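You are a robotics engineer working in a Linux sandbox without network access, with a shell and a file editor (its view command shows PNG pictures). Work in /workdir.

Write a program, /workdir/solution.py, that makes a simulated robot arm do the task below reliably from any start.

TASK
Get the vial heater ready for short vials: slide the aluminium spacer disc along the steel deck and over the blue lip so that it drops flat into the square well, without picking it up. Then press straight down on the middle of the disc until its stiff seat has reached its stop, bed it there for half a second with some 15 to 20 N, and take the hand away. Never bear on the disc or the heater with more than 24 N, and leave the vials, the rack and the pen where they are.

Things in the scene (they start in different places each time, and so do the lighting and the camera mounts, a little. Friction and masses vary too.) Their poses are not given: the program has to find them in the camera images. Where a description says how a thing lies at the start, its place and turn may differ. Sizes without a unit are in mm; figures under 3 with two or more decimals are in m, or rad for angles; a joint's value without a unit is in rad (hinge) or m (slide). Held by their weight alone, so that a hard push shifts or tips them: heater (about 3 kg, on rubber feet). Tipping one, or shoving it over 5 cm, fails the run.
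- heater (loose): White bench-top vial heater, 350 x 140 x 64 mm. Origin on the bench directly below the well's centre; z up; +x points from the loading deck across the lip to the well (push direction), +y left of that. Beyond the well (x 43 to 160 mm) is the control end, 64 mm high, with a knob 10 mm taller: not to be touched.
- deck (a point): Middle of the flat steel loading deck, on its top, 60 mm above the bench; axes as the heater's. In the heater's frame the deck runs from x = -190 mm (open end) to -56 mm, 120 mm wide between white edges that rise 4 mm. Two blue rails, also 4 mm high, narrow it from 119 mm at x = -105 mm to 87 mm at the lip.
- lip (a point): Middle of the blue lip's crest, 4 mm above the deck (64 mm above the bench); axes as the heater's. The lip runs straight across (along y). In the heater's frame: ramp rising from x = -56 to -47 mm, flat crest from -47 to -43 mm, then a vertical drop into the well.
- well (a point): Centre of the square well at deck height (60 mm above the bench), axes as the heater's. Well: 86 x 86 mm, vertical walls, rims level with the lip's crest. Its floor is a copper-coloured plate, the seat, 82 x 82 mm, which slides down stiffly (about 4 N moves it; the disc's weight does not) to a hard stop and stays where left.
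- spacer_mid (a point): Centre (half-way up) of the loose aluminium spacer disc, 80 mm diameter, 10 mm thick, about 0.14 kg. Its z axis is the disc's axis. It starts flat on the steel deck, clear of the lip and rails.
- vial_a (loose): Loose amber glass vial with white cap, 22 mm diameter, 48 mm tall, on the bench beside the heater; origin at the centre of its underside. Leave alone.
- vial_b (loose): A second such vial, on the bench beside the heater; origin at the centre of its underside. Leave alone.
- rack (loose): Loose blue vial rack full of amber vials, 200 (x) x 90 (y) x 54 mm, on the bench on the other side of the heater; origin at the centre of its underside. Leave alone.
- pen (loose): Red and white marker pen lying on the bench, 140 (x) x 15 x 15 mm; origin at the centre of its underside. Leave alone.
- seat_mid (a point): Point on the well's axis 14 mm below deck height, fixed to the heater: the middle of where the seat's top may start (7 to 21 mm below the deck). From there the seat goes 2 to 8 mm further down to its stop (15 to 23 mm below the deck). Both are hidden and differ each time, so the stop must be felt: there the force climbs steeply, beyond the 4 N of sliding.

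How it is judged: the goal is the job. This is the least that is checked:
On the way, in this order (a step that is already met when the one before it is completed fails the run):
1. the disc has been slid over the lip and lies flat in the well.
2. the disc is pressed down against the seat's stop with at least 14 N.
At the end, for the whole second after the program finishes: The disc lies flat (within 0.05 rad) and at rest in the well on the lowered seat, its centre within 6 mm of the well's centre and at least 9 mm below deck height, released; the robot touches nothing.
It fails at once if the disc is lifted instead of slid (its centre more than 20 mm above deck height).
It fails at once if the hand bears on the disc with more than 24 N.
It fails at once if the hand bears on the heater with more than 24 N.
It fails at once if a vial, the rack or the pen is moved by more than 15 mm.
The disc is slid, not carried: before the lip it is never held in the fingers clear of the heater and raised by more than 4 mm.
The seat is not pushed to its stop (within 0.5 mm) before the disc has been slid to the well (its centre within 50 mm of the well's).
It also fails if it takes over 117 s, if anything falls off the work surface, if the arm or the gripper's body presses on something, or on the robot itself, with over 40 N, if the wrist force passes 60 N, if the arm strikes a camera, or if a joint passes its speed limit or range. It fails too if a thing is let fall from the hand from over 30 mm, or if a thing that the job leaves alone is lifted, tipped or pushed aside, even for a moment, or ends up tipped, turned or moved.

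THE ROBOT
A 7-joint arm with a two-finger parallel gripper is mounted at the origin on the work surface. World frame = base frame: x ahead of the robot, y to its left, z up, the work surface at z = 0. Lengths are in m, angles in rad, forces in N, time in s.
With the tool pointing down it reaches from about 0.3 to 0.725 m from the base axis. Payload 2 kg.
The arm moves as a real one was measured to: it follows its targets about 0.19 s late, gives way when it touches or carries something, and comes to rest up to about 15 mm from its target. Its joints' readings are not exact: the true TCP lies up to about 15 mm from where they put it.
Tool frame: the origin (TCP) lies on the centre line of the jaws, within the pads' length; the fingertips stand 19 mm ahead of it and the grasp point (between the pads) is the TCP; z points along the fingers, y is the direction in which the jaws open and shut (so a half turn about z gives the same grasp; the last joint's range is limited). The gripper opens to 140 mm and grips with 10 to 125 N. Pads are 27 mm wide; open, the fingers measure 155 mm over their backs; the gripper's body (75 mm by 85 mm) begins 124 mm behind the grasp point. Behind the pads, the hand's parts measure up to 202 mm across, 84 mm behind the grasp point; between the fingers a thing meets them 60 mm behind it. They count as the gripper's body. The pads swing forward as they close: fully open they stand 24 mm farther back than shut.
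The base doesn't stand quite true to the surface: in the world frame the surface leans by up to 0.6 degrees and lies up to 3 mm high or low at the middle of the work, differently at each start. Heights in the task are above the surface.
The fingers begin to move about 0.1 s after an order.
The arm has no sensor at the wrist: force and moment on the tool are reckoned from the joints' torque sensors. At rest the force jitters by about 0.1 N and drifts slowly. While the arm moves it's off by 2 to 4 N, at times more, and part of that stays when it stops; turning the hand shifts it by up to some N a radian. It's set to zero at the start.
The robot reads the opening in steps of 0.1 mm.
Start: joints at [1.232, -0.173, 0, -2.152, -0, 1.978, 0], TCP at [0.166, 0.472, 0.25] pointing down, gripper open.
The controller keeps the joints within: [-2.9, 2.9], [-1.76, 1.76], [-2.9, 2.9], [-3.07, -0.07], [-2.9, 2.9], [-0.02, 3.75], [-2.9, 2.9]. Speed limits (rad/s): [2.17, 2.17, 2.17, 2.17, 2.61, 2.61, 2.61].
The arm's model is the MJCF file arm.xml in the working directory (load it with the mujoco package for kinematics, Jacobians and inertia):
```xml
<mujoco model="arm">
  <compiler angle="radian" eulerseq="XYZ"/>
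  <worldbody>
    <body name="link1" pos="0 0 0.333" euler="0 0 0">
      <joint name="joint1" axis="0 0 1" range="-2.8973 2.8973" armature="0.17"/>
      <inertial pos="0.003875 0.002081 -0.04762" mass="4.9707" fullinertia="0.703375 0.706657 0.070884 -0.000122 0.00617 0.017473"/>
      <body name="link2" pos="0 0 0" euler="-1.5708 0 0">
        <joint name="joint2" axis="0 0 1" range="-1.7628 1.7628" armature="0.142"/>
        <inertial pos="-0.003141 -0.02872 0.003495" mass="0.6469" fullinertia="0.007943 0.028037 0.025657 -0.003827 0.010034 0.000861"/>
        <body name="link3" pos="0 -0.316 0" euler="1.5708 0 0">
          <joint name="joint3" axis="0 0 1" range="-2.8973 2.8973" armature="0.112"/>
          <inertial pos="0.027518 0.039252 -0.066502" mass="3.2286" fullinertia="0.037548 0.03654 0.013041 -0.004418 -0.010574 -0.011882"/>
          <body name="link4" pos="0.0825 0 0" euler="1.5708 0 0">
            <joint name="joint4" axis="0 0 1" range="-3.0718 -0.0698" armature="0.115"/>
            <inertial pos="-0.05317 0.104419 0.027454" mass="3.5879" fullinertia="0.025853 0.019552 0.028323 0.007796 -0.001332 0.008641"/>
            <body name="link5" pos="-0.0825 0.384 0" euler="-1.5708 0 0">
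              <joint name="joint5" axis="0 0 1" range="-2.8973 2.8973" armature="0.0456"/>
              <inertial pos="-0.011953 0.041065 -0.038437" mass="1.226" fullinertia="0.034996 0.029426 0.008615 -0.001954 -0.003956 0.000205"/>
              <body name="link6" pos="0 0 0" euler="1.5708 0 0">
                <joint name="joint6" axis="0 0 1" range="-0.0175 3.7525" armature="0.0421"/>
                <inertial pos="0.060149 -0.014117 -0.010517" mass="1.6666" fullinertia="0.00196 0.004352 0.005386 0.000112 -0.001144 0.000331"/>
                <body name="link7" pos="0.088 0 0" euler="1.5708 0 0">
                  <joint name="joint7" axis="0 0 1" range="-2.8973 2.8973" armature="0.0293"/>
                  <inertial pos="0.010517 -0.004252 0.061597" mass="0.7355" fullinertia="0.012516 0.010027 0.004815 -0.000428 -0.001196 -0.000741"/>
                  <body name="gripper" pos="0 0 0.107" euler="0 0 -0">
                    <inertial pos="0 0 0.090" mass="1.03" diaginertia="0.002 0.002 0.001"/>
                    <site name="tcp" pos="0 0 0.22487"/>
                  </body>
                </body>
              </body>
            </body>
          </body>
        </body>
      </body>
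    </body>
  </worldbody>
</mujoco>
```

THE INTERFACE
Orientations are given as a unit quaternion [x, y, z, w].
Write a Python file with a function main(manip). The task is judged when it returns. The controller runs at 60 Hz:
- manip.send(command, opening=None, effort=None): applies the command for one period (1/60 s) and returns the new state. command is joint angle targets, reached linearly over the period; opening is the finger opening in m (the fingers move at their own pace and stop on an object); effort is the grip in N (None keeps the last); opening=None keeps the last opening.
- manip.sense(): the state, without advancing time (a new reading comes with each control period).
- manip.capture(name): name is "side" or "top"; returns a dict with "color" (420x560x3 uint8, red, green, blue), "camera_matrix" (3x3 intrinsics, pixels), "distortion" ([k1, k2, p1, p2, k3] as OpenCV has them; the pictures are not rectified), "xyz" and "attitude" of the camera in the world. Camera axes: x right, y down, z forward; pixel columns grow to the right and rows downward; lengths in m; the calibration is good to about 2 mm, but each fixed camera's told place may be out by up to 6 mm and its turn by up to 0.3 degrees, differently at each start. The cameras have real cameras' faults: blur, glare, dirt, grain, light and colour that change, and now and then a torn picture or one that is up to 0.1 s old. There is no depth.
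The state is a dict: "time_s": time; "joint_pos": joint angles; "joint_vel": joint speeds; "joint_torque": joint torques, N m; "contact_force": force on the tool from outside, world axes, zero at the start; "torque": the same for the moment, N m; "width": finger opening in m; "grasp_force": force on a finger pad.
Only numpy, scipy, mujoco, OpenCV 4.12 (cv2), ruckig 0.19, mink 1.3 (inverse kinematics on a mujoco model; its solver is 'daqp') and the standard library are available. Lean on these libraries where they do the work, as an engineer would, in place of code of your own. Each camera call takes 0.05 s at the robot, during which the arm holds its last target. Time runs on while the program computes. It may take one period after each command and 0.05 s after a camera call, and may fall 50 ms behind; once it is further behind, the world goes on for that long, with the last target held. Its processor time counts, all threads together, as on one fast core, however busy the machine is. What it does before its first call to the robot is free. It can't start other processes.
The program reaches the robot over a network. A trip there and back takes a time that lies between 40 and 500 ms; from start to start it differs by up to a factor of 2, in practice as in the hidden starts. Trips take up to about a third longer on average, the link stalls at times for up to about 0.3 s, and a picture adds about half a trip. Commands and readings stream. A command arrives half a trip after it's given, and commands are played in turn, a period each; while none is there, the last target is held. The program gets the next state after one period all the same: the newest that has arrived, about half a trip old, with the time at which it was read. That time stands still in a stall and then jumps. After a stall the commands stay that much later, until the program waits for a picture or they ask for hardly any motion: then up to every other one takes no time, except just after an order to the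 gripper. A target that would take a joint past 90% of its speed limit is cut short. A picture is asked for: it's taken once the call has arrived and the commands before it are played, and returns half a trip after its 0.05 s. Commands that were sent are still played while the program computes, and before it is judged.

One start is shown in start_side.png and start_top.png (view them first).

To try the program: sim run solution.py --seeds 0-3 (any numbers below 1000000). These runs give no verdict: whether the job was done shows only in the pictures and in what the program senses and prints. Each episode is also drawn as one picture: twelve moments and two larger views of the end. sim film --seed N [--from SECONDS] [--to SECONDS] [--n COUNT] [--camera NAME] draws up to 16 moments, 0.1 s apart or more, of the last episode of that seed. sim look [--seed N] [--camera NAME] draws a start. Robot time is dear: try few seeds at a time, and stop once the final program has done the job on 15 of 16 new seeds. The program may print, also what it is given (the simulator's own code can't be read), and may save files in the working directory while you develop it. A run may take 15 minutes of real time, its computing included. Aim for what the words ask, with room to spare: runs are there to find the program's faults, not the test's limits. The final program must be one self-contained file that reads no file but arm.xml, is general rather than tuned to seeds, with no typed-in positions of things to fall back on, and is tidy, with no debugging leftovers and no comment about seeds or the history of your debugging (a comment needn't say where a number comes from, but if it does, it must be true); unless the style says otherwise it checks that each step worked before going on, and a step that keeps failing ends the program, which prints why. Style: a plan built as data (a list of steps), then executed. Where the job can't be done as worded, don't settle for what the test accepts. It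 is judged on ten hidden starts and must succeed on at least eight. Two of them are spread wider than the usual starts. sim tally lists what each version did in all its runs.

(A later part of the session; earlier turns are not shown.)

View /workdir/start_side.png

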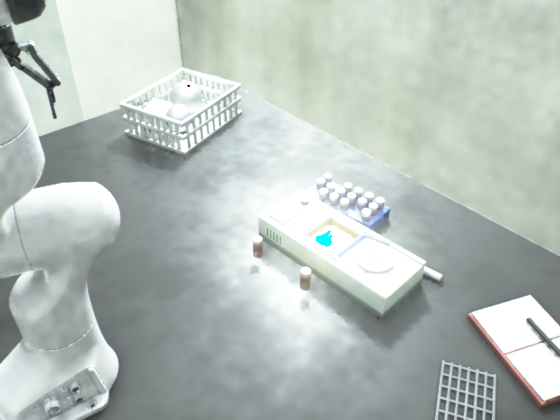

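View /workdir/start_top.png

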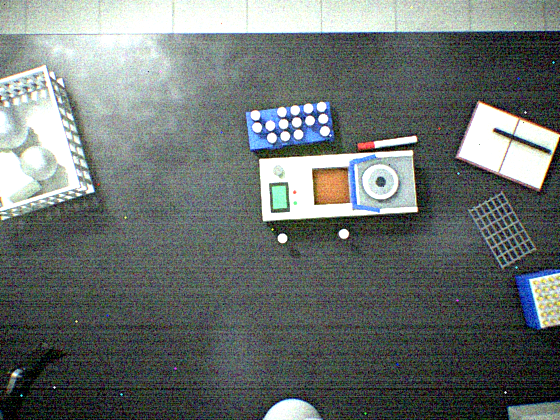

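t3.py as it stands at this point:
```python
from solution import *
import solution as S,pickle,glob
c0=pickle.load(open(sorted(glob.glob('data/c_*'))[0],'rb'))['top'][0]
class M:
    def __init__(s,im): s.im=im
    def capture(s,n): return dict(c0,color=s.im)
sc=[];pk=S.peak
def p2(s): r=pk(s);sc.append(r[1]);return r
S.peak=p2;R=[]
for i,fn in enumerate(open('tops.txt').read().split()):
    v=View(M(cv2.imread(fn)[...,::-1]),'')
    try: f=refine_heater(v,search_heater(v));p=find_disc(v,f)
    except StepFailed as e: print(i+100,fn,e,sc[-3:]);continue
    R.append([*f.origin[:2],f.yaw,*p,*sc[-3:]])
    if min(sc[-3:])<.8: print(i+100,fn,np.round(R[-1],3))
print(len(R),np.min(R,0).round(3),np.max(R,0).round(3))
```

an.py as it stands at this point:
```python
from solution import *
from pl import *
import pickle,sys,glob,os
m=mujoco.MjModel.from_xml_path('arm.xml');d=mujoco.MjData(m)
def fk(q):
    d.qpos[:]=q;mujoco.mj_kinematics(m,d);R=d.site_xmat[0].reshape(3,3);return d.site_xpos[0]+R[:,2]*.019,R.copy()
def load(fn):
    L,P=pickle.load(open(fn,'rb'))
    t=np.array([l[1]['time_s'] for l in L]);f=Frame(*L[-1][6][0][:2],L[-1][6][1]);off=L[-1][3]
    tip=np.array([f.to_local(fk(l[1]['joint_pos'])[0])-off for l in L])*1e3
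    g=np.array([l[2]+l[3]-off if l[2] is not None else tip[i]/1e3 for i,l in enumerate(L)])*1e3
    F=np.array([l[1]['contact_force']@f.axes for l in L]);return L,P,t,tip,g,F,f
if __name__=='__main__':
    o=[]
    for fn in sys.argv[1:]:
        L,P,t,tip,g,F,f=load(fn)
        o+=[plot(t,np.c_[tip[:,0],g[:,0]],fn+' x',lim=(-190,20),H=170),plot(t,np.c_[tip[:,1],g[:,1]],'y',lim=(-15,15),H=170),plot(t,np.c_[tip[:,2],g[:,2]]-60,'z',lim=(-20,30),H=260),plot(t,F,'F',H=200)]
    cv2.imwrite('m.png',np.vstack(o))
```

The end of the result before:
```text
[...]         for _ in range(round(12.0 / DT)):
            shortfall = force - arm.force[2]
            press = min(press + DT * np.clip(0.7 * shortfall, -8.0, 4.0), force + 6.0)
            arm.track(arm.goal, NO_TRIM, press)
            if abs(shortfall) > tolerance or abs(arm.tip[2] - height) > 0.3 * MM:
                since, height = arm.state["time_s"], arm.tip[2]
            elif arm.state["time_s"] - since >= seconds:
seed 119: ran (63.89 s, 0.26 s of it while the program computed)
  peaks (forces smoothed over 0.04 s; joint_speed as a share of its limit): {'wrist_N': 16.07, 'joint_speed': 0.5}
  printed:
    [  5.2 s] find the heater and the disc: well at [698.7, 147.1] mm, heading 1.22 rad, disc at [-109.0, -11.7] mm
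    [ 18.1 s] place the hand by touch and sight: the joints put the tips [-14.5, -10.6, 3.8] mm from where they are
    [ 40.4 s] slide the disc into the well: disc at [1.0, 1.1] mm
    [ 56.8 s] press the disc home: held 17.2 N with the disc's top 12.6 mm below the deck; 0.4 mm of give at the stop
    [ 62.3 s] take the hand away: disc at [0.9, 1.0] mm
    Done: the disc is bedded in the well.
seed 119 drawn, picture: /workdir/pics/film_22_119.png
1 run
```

```bash
cd /workdir; cat >> t3.py <<'E'
R=np.array(R);P=np.array([Frame(*r[:3]).to_world([r[3]-.063,r[4],0]) for r in R]);rad=np.hypot(*P[:,:2].T);print('push start radius',np.sort(rad).round(3)[[0,1,2,-5,-4,-3,-2,-1]]);print('well radius',np.sort(np.hypot(*R[:,:2].T)).round(3)[[0,-3,-2,-1]]);i=np.argmax(rad);print(i,R[i])
class Fake:
    def sense(s): return dict(joint_pos=np.array([1.232,-.173,0,-2.152,0,1.978,0]))
a=Arm(Fake());a.face(Frame(.5,0,1.57));a.frame=Frame()
for r in np.r_[.26,.3,np.arange(.74,.82,.01)]:
    for z in (TRANSIT_Z,HOVER_Z):
        try: print(round(r,2),z,a.solve(np.array([r,0,z]),40).round(2)[3],end=' | ')
        except StepFailed: print(round(r,2),z,'no',end=' | ')
    print()
E
python t3.py
```

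```text
116 /workdir/pics/look_64.png the  camera does not show the heater [0.4378213882446289, 0.7406370639801025, 0.4314948618412018]
119 /workdir/pics/look_67.png [ 0.714  0.122  1.242 -0.11  -0.012  0.791  0.933  0.978]
142 /workdir/pics/look_90.png [ 0.603 -0.047  2.069 -0.111  0.011  0.796  0.964  0.993]
154 /workdir/pics/look_102.png [ 0.51   0.051  1.281 -0.109 -0.01   0.784  0.972  0.988]
168 /workdir/pics/look_116.png [ 0.421 -0.071  1.885 -0.112 -0.004  0.718  0.913  0.87 ]
173 /workdir/pics/look_121.png [ 0.54   0.111  1.573 -0.118  0.003  0.791  0.952  0.981]
79 [ 0.421 -0.146  1.1   -0.138 -0.012  0.718  0.845  0.828] [ 0.731  0.172  2.089 -0.105  0.012  0.952  0.979  0.994]
push start radius [0.437 0.438 0.441 0.729 0.735 0.74  0.751 0.778]
well radius [0.427 0.717 0.724 0.733]
62 [ 6.95080368e-01 -9.59772203e-03  1.92051231e+00 -1.19652354e-01
  7.46500075e-04  9.07826662e-01  9.66001868e-01  9.88502324e-01]
0.26 0.14 -2.97 | 0.26 0.08499999999999999 -3.07 | 
0.3 0.14 -2.88 | 0.3 0.08499999999999999 -2.97 | 
0.74 0.14 -1.21 | 0.74 0.08499999999999999 -1.29 | 
0.75 0.14 -1.13 | 0.75 0.08499999999999999 -1.22 | 
0.76 0.14 -1.04 | 0.76 0.08499999999999999 -1.14 | 
0.77 0.14 -0.93 | 0.77 0.08499999999999999 -1.05 | 
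0.78 0.14 -0.8 | 0.78 0.08499999999999999 -0.94 | 
0.79 0.14 -0.47 | 0.79 0.08499999999999999 -0.8 | 
0.8 0.14 no | 0.8 0.08499999999999999 -0.47 | 
0.81 0.14 no | 0.81 0.08499999999999999 no |
```

```bash
cd /workdir; cat solution.py wrap.py > dev.py; sim run dev.py --seeds 163; python an.py $(ls -t data/r_* | head -1)
```

View /workdir/m.png

```text
seed 163: ran (60.54 s, 0.38 s of it while the program computed)
  peaks (forces smoothed over 0.04 s; joint_speed as a share of its limit): {'wrist_N': 16.51, 'joint_speed': 0.49}
  printed:
    [  3.4 s] find the heater and the disc: well at [666.7, 11.2] mm, heading 1.87 rad, disc at [-118.7, 0.5] mm
    [ 15.6 s] place the hand by touch and sight: the joints put the tips [-14.4, 1.1, 2.1] mm from where they are
    [ 36.0 s] slide the disc into the well: disc at [2.3, -1.0] mm
    [ 54.4 s] press the disc home: held 17.0 N with the disc's top 12.1 mm below the deck; 0.4 mm of give at the stop
    [ 59.0 s] take the hand away: disc at [2.2, -0.9] mm
    Done: the disc is bedded in the well.
    data/r_666_19976852.pkl
seed 163 drawn, picture: /workdir/pics/film_23_163.png
1 run
```

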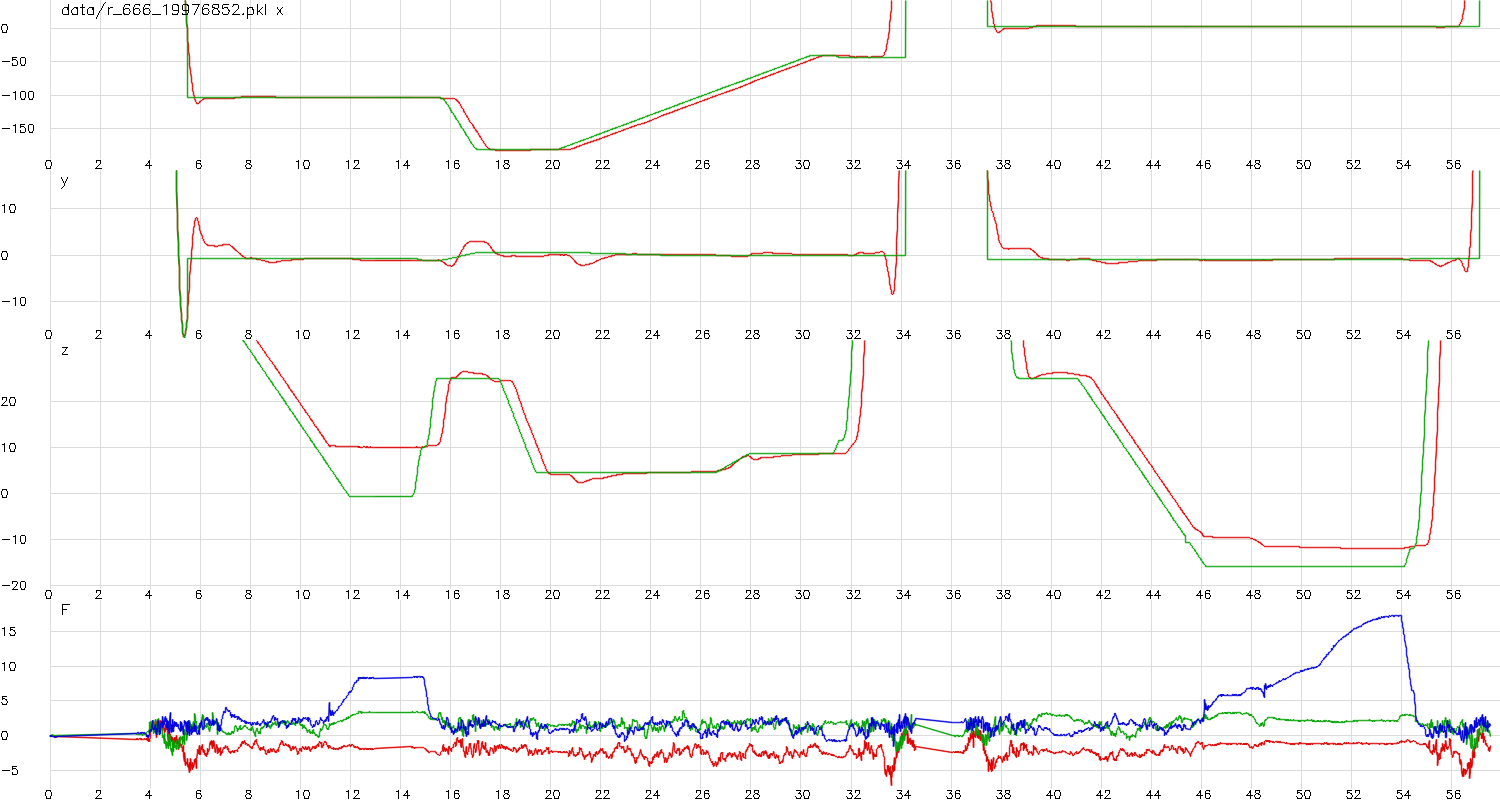

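```bash
cd /workdir; sim run solution.py --seeds 5000-5007 | grep -v drawn
```

```text
seed 5000: ran (63.38 s, 0.31 s of it while the program computed)
  peaks (forces smoothed over 0.04 s; joint_speed as a share of its limit): {'wrist_N': 16.52, 'joint_speed': 0.48}
  printed:
    [  5.3 s] find the heater and the disc: well at [469.1, -65.9] mm, heading 1.10 rad, disc at [-119.4, 0.4] mm
    [ 18.8 s] place the hand by touch and sight: the joints put the tips [-6.5, 0.7, 1.6] mm from where they are
    [ 40.2 s] slide the disc into the well: disc at [1.5, -0.9] mm
    [ 56.3 s] press the disc home: held 17.1 N with the disc's top 11.5 mm below the deck; 0.3 mm of give at the stop
    [ 61.8 s] take the hand away: disc at [2.8, -1.5] mm
    Done: the disc is bedded in the well.
seed 5001: ran (60.07 s, 0.12 s of it while the program computed)
  peaks (forces smoothed over 0.04 s; joint_speed as a share of its limit): {'wrist_N': 16.22, 'joint_speed': 0.48}
  printed:
    [  3.2 s] find the heater and the disc: well at [579.5, 107.8] mm, heading 1.66 rad, disc at [-127.9, 1.5] mm
    [ 15.7 s] place the hand by touch and sight: the joints put the tips [-6.3, -9.1, 2.1] mm from where they are
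    [ 36.7 s] slide the disc into the well: disc at [-3.4, -1.7] mm
    [ 54.1 s] press the disc home: held 16.9 N with the disc's top 7.6 mm below the deck; 0.3 mm of give at the stop
    [ 58.6 s] take the hand away: disc at [-3.7, -1.8] mm
    Done: the disc is bedded in the well.
seed 5002: ran (58.91 s, 0.28 s of it while the program computed)
  peaks (forces smoothed over 0.04 s; joint_speed as a share of its limit): {'wrist_N': 17.3, 'joint_speed': 0.49}
  printed:
    [  3.5 s] find the heater and the disc: well at [646.6, 100.7] mm, heading 1.24 rad, disc at [-117.7, -5.4] mm
    [ 15.0 s] place the hand by touch and sight: the joints put the tips [-15.3, -2.3, 4.2] mm from where they are
    [ 36.7 s] slide the disc into the well: disc at [-1.6, -0.9] mm
    [ 52.9 s] press the disc home: held 16.9 N with the disc's top 7.2 mm below the deck; 0.3 mm of give at the stop
    [ 57.5 s] take the hand away: disc at [-1.8, -0.9] mm
    Done: the disc is bedded in the well.
seed 5003: ran (57.64 s, 0.22 s of it while the program computed)
  peaks (forces smoothed over 0.04 s; joint_speed as a share of its limit): {'wrist_N': 16.64, 'joint_speed': 0.47}
  printed:
    [  3.4 s] find the heater and the disc: well at [506.6, -131.3] mm, heading 1.36 rad, disc at [-115.6, 3.4] mm
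    [ 15.6 s] place the hand by touch and sight: the joints put the tips [-5.5, -3.5, 2.3] mm from where they are
    [ 35.7 s] slide the disc into the well: disc at [-2.0, 0.2] mm
    [ 51.6 s] press the disc home: held 17.0 N with the disc's top 9.2 mm below the deck; 0.3 mm of give at the stop
    [ 56.2 s] take the hand away: disc at [-1.4, 0.3] mm
    Done: the disc is bedded in the well.
seed 5004: ran (57.53 s, 0.2 s of it while the program computed)
  peaks (forces smoothed over 0.04 s; joint_speed as a share of its limit): {'wrist_N': 16.16, 'joint_speed': 0.48}
  printed:
    [  3.2 s] find the heater and the disc: well at [561.6, 73.6] mm, heading 1.72 rad, disc at [-121.3, -2.5] mm
    [ 14.9 s] place the hand by touch and sight: the joints put the tips [-10.4, -9.1, 1.1] mm from where they are
    [ 35.5 s] slide the disc into the well: disc at [-3.6, -0.8] mm
    [ 51.6 s] press the disc home: held 16.9 N with the disc's top 9.5 mm below the deck; 0.3 mm of give at the stop
    [ 56.1 s] take the hand away: disc at [-3.6, -0.5] mm
    Done: the disc is bedded in the well.
seed 5005: ran (58.02 s, 0.18 s of it while the program computed)
  peaks (forces smoothed over 0.04 s; joint_speed as a share of its limit): {'wrist_N': 17.65, 'joint_speed': 0.48}
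  printed:
    [  3.6 s] find the heater and the disc: well at [587.7, -62.0] mm, heading 1.65 rad, disc at [-106.5, 0.7] mm
    [ 15.5 s] place the hand by touch and sight: the joints put the tips [-8.5, -5.0, 4.4] mm from where they are
    [ 35.2 s] slide the disc into the well: disc at [-2.0, 0.6] mm
    [ 51.9 s] press the disc home: held 16.8 N with the disc's top 10.7 mm below the deck; 0.3 mm of give at the stop
    [ 56.6 s] take the hand away: disc at [-1.7, 0.9] mm
    Done: the disc is bedded in the well.
seed 5006: ran (58.06 s, 0.17 s of it while the program computed)
  peaks (forces smoothed over 0.04 s; joint_speed as a share of its limit): {'wrist_N': 18.6, 'joint_speed': 0.48}
  printed:
    [  3.3 s] find the heater and the disc: well at [548.9, -74.7] mm, heading 1.52 rad, disc at [-114.6, 4.2] mm
    [ 15.4 s] place the hand by touch and sight: the joints put the tips [-10.4, -8.9, 1.3] mm from where they are
    [ 35.6 s] slide the disc into the well: disc at [-2.5, -1.2] mm
    [ 52.1 s] press the disc home: held 17.0 N with the disc's top 7.8 mm below the deck; 0.3 mm of give at the stop
    [ 56.6 s] take the hand away: disc at [-2.2, -0.7] mm
    Done: the disc is bedded in the well.
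seed 5007: ran (60.6 s, 0.2 s of it while the program computed)
  peaks (forces smoothed over 0.04 s; joint_speed as a share of its limit): {'wrist_N': 17.47, 'joint_speed': 0.49}
  printed:
    [  3.4 s] find the heater and the disc: well at [672.5, 28.7] mm, heading 1.64 rad, disc at [-122.1, -11.1] mm
    [ 15.4 s] place the hand by touch and sight: the joints put the tips [-8.2, -7.0, 4.9] mm from where they are
    [ 36.1 s] slide the disc into the well: disc at [-3.1, -0.1] mm
    [ 54.6 s] press the disc home: held 16.8 N with the disc's top 12.9 mm below the deck; 0.4 mm of give at the stop
    [ 59.1 s] take the hand away: disc at [-3.1, 0.0] mm
    Done: the disc is bedded in the well.
8 run
```

```bash
cd /workdir; sim run solution.py --seeds 5008-5015 | grep -v drawn; sim tally; python -c "
import cv2,numpy as np,glob
o=[]
for s in range(5000,5016):
    im=cv2.imread(glob.glob(f'pics/film_*_{s}.png')[0]);a=np.hstack([im[745:1015,150:480],im[770:1040,770:1120]]).copy();cv2.putText(a,str(s),(3,15),0,.55,(0,255,255),2);o.append(a)
o+=[0*a]*2
cv2.imwrite('m.png',np.vstack([np.hstack(o[i:i+3]) for i in range(0,18,3)]))"
```

View /workdir/m.png

```text
seed 5008: ran (61.91 s, 0.25 s of it while the program computed)
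  peaks (forces smoothed over 0.04 s; joint_speed as a share of its limit): {'wrist_N': 16.66, 'joint_speed': 0.49}
  printed:
    [  4.1 s] find the heater and the disc: well at [650.8, 49.1] mm, heading 1.75 rad, disc at [-122.5, -3.4] mm
    [ 16.4 s] place the hand by touch and sight: the joints put the tips [-10.6, -11.5, 2.6] mm from where they are
    [ 37.5 s] slide the disc into the well: disc at [1.7, -0.1] mm
    [ 55.5 s] press the disc home: held 17.0 N with the disc's top 10.4 mm below the deck; 0.4 mm of give at the stop
    [ 60.4 s] take the hand away: disc at [1.6, -0.2] mm
    Done: the disc is bedded in the well.
seed 5009: ran (62.34 s, 0.23 s of it while the program computed)
  peaks (forces smoothed over 0.04 s; joint_speed as a share of its limit): {'wrist_N': 16.84, 'joint_speed': 0.47}
  printed:
    [  5.0 s] find the heater and the disc: well at [505.5, 0.5] mm, heading 1.36 rad, disc at [-116.2, -8.8] mm
    [ 18.3 s] place the hand by touch and sight: the joints put the tips [-1.3, -0.6, 1.6] mm from where they are
    [ 39.4 s] slide the disc into the well: disc at [2.2, -0.7] mm
    [ 55.4 s] press the disc home: held 17.2 N with the disc's top 9.5 mm below the deck; 0.3 mm of give at the stop
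    [ 60.8 s] take the hand away: disc at [2.8, -1.5] mm
    Done: the disc is bedded in the well.
seed 5010: ran (60.2 s, 0.64 s of it while the program computed)
  peaks (forces smoothed over 0.04 s; joint_speed as a share of its limit): {'wrist_N': 17.81, 'joint_speed': 0.47}
  printed:
      the top camera does not show the disc; using the side camera
    [  4.9 s] find the heater and the disc: well at [498.7, -73.5] mm, heading 1.14 rad, disc at [-105.5, 0.4] mm
    [ 17.2 s] place the hand by touch and sight: the joints put the tips [-7.8, -10.7, 7.0] mm from where they are
    [ 37.2 s] slide the disc into the well: disc at [-2.3, -0.9] mm
    [ 53.6 s] press the disc home: held 17.2 N with the disc's top 9.8 mm below the deck; 0.3 mm of give at the stop
    [ 58.7 s] take the hand away: disc at [-1.7, -1.8] mm
    Done: the disc is bedded in the well.
seed 5011: ran (61.87 s, 0.28 s of it while the program computed)
  peaks (forces smoothed over 0.04 s; joint_speed as a share of its limit): {'wrist_N': 18.61, 'joint_speed': 0.47}
  printed:
    [  5.3 s] find the heater and the disc: well at [460.7, -112.7] mm, heading 1.28 rad, disc at [-105.2, -5.8] mm
    [ 18.5 s] place the hand by touch and sight: the joints put the tips [-5.1, -6.2, 2.5] mm from where they are
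    [ 38.9 s] slide the disc into the well: disc at [-1.6, -2.0] mm
    [ 54.9 s] press the disc home: held 17.2 N with the disc's top 6.1 mm below the deck; 0.3 mm of give at the stop
    [ 60.3 s] take the hand away: disc at [-1.4, -2.1] mm
    Done: the disc is bedded in the well.
seed 5012: ran (61.85 s, 0.29 s of it while the program computed)
  peaks (forces smoothed over 0.04 s; joint_speed as a share of its limit): {'wrist_N': 17.32, 'joint_speed': 0.49}
  printed:
    [  4.7 s] find the heater and the disc: well at [632.0, 192.9] mm, heading 1.53 rad, disc at [-114.5, -1.8] mm
    [ 17.9 s] place the hand by touch and sight: the joints put the tips [-8.0, -12.0, 1.5] mm from where they are
    [ 38.7 s] slide the disc into the well: disc at [-3.5, -2.7] mm
    [ 55.1 s] press the disc home: held 17.1 N with the disc's top 9.9 mm below the deck; 0.4 mm of give at the stop
    [ 60.3 s] take the hand away: disc at [-3.6, -2.8] mm
    Done: the disc is bedded in the well.
seed 5013: ran (76.7 s, 0.58 s of it while the program computed)
  peaks (forces smoothed over 0.04 s; joint_speed as a share of its limit): {'wrist_N': 6.85, 'joint_speed': 0.49}
  printed:
    [  4.2 s] find the heater and the disc: well at [685.3, 152.8] mm, heading 1.28 rad, disc at [-115.8, -8.2] mm
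    [ 14.7 s] place the hand by touch and sight failed: the fingers missed the disc
    [ 22.7 s] find the heater and the disc: well at [685.3, 152.8] mm, heading 1.28 rad, disc at [-115.2, -10.2] mm
    [ 34.0 s] place the hand by touch and sight: the joints put the tips [11.9, -10.3, 8.2] mm from where they are
    [ 41.2 s] slide the disc into the well failed: the hand stopped [0.4, 0.0, 3.9] mm from its goal
    [ 56.3 s] slide the disc into the well failed: the hand stopped [-0.2, 0.1, 3.9] mm from its goal
    [ 71.5 s] slide the disc into the well failed: the hand stopped [-0.2, -0.0, 3.9] mm from its goal
    Giving up: could not slide the disc into the well in 3 tries.
seed 5014: ran (60.69 s, 0.31 s of it while the program computed)
  peaks (forces smoothed over 0.04 s; joint_speed as a share of its limit): {'wrist_N': 16.82, 'joint_speed': 0.47}
  printed:
    [  4.6 s] find the heater and the disc: well at [448.3, 49.0] mm, heading 1.61 rad, disc at [-110.3, 8.5] mm
    [ 17.6 s] place the hand by touch and sight: the joints put the tips [-1.5, -6.9, 2.0] mm from where they are
    [ 38.0 s] slide the disc into the well: disc at [-2.5, -1.5] mm
    [ 54.0 s] press the disc home: held 17.2 N with the disc's top 9.7 mm below the deck; 0.3 mm of give at the stop
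    [ 59.2 s] take the hand away: disc at [-2.7, -2.5] mm
    Done: the disc is bedded in the well.
seed 5015: ran (60.35 s, 0.29 s of it while the program computed)
  peaks (forces smoothed over 0.04 s; joint_speed as a share of its limit): {'wrist_N': 17.08, 'joint_speed': 0.47}
  printed:
    [  4.3 s] find the heater and the disc: well at [525.8, 15.6] mm, heading 1.50 rad, disc at [-116.1, 6.8] mm
    [ 17.1 s] place the hand by touch and sight: the joints put the tips [-7.4, -0.7, 1.4] mm from where they are
    [ 37.8 s] slide the disc into the well: disc at [-2.1, -0.8] mm
    [ 53.8 s] press the disc home: held 17.1 N with the disc's top 9.5 mm below the deck; 0.3 mm of give at the stop
    [ 58.9 s] take the hand away: disc at [-2.1, -1.0] mm
    Done: the disc is bedded in the well.
8 run
version 1, cap.py: 6 runs, on seeds 0-5; peak wrist force 0 N, highest fall 0 mm, largest shift of a thing to be left alone 0 mm
version 2, e1.py: 2 runs, on seeds 1-2; peak wrist force 14 N, highest fall 0 mm, largest shift of a thing to be left alone 0 mm
version 3, dev.py: 8 runs, on seeds 1-2,11,13,19,21,27,29; peak wrist force 19 N, highest fall 5 mm, largest shift of a thing to be left alone 0 mm
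version 4, dev.py: 1 runs, on seeds 116; peak wrist force 18 N, highest fall 2 mm, largest shift of a thing to be left alone 0 mm
version 5, i1.py: 1 runs, on seeds 6; peak wrist force 18 N, highest fall 2 mm, largest shift of a thing to be left alone 0 mm
version 6, i2.py: 1 runs, on seeds 12; peak wrist force 17 N, highest fall 1 mm, largest shift of a thing to be left alone 0 mm
version 7, i1.py: 1 runs, on seeds 6; peak wrist force 18 N, highest fall 3 mm, largest shift of a thing to be left alone 0 mm
version 8, i2.py: 1 runs, on seeds 12; peak wrist force 18 N, highest fall 3 mm, largest shift of a thing to be left alone 0 mm
version 9, solution.py as it stands: 17 runs, on seeds 119,5000-5015; peak wrist force 19 N, highest fall 5 mm, largest shift of a thing to be left alone 0 mm
version 10, dev.py: 1 runs, on seeds 163; peak wrist force 16 N, highest fall 4 mm, largest shift of a thing to be left alone 0 mm
```

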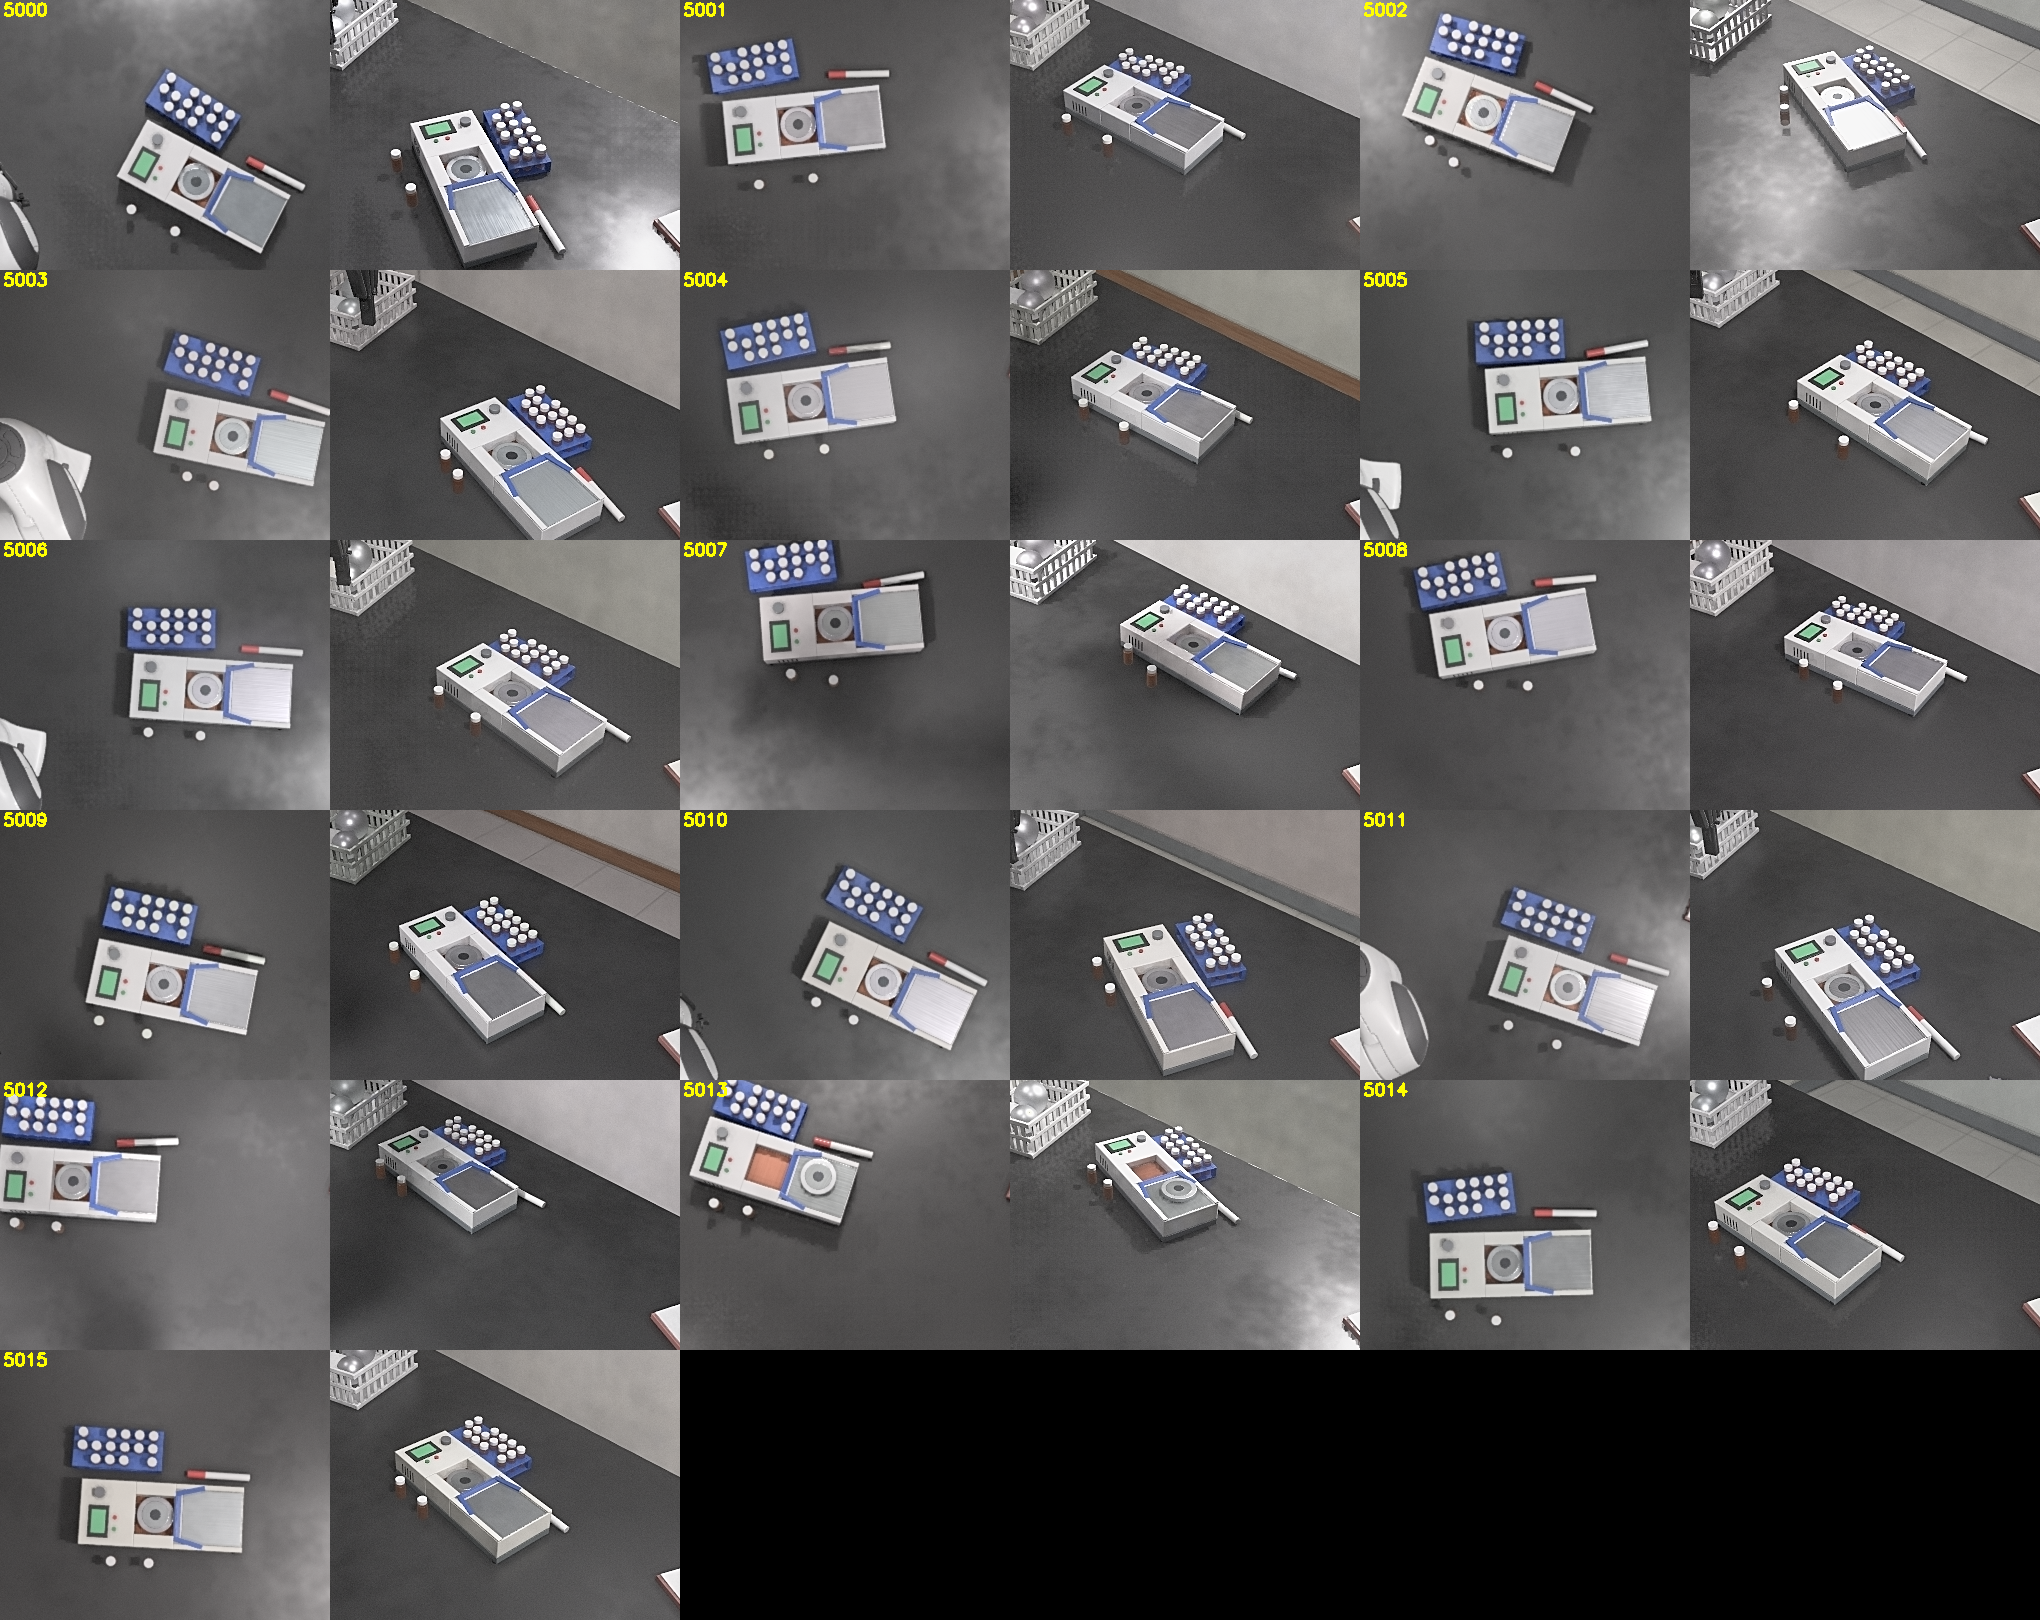

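```bash
cd /workdir; sim film --seed 5013 --from 12 --to 42 --n 4 --camera side; sim look --seed 5013 --camera side; python -c "
import cv2,glob,os,numpy as np
f=max(glob.glob('pics/part*'),key=os.path.getmtime);l=max(glob.glob('pics/look*'),key=os.path.getmtime)
a=cv2.imread(f);print(a.shape);a=cv2.resize(a,None,fx=1600/a.shape[1],fy=1600/a.shape[1],interpolation=cv2.INTER_CUBIC)
cv2.imwrite('m.png',a);cv2.imwrite('m2.png',cv2.resize(cv2.imread(l)[110:270,240:440],None,fx=4,fy=4,interpolation=cv2.INTER_CUBIC))"; tail -62 solution.py; sim tally | grep stands
```

View /workdir/m.png

View /workdir/m2.png

```text
picture: /workdir/pics/part_1_5013.png
picture: /workdir/pics/look_129.png
(900, 1200, 3)
        arm.swing_over([*np.clip(self.disc, -WELL_PLAY, WELL_PLAY), HOVER_Z])
        arm.settle(1.5 * MM)
        require(arm.state["width"] < 3 * MM, "the fingers did not shut")
        arm.touch(LOWEST_TOP_Z - 4 * MM)
        press = self.lean(SEATING_FORCE, 1.5, 0.3, 0.0)
        seated = arm.tip[2]
        require(seated < HIGH_STOP_TOP_Z + 4 * MM,
                f"the disc is not lying flat: its top is {in_mm(seated - DECK_Z)} above the deck")
        press = self.lean(BEDDING_FORCE, 1.0, BEDDING_TIME, press)
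        force, bedded = arm.force[2], arm.tip[2]
        for eased in np.linspace(press, 0.0, round(0.6 / DT)):
            arm.track(arm.goal, NO_TRIM, eased)
        arm.relax()
        return (f"held {force:.1f} N with the disc's top {in_mm(DECK_Z - bedded)} below the deck; "
                f"{in_mm(seated - bedded)} of give at the stop")

    def back_off(self):
        """After a failure: take off any load and get out of the way."""
        if self.arm.goal is not None:
            self.arm.relax()
        self.arm.stand_clear()


class Step(NamedTuple):
    name: str
    action: Callable    # does the step and checks it: returns a summary or raises StepFailed
    seconds: float      # the time it needs
    retry_from: int     # the step to go back to if it fails


PLAN = [
    Step("find the heater and the disc", Job.survey, seconds=7, retry_from=0),
    Step("place the hand by touch and sight", Job.place_hand, seconds=14, retry_from=0),
    Step("slide the disc into the well", Job.slide, seconds=15, retry_from=2),
    Step("press the disc home", Job.press, seconds=20, retry_from=2),
    Step("take the hand away", Job.check_in_well, seconds=5, retry_from=4),
]


def main(manip):
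    job = Job(manip)
    failures = [0] * len(PLAN)
    index = 0
    while index < len(PLAN):
        step = PLAN[index]
        if manip.sense()["time_s"] + step.seconds > TIME_LIMIT:
            print(f"Giving up: no time is left to {step.name}.")
            job.back_off()
            return
        try:
            summary = step.action(job)
            print(f"[{manip.sense()['time_s']:5.1f} s] {step.name}: {summary}")
            index += 1
        except StepFailed as reason:
            print(f"[{manip.sense()['time_s']:5.1f} s] {step.name} failed: {reason}")
            job.back_off()
            failures[index] += 1
            if failures[index] == TRIES:
                print(f"Giving up: could not {step.name} in {TRIES} tries.")
                return
            index = step.retry_from
    print("Done: the disc is bedded in the well.")
version 9, solution.py as it stands: 17 runs, on seeds 119,5000-5015; peak wrist force 19 N, highest fall 5 mm, largest shift of a thing to be left alone 0 mm
```

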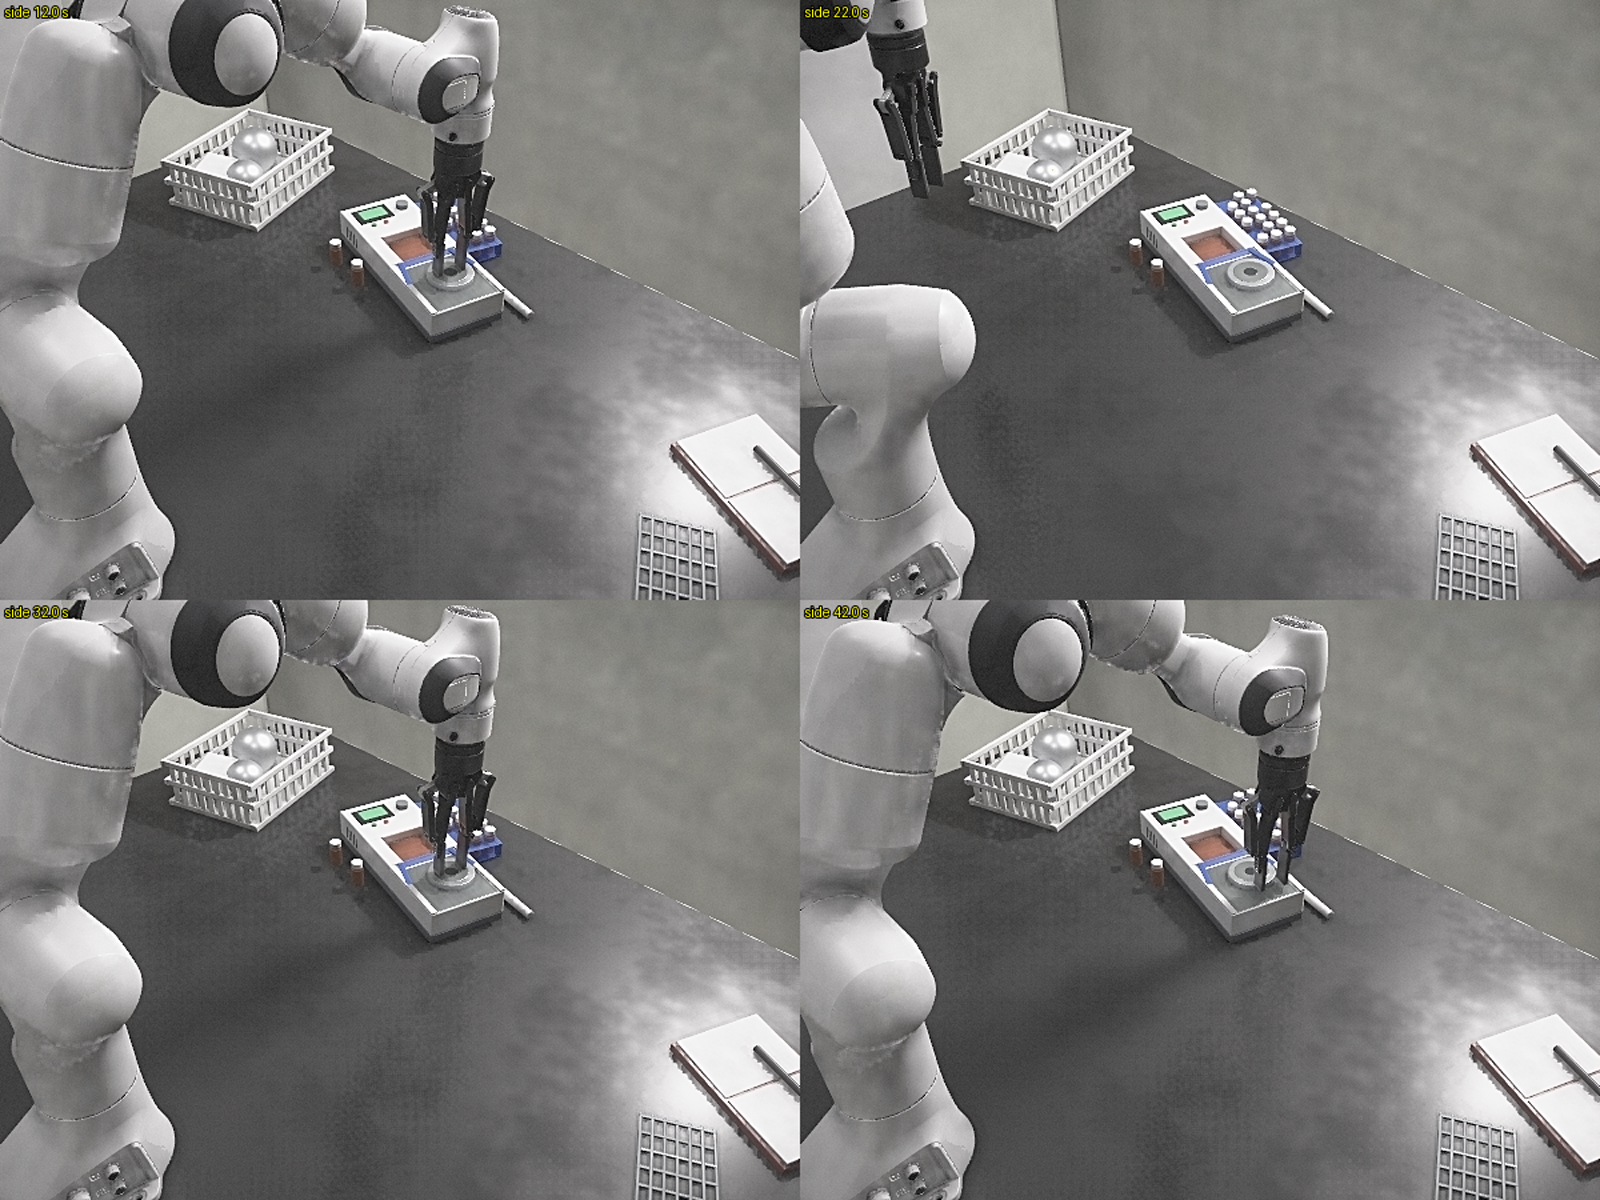

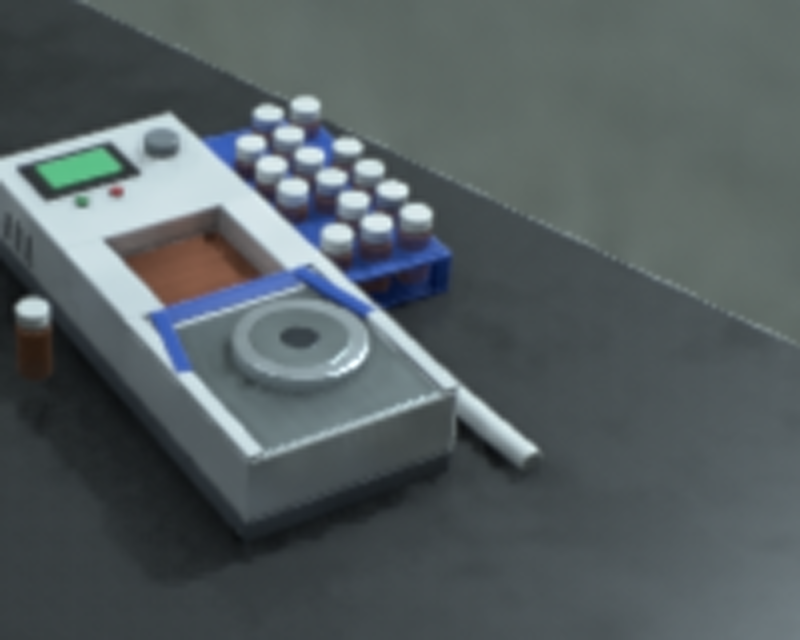

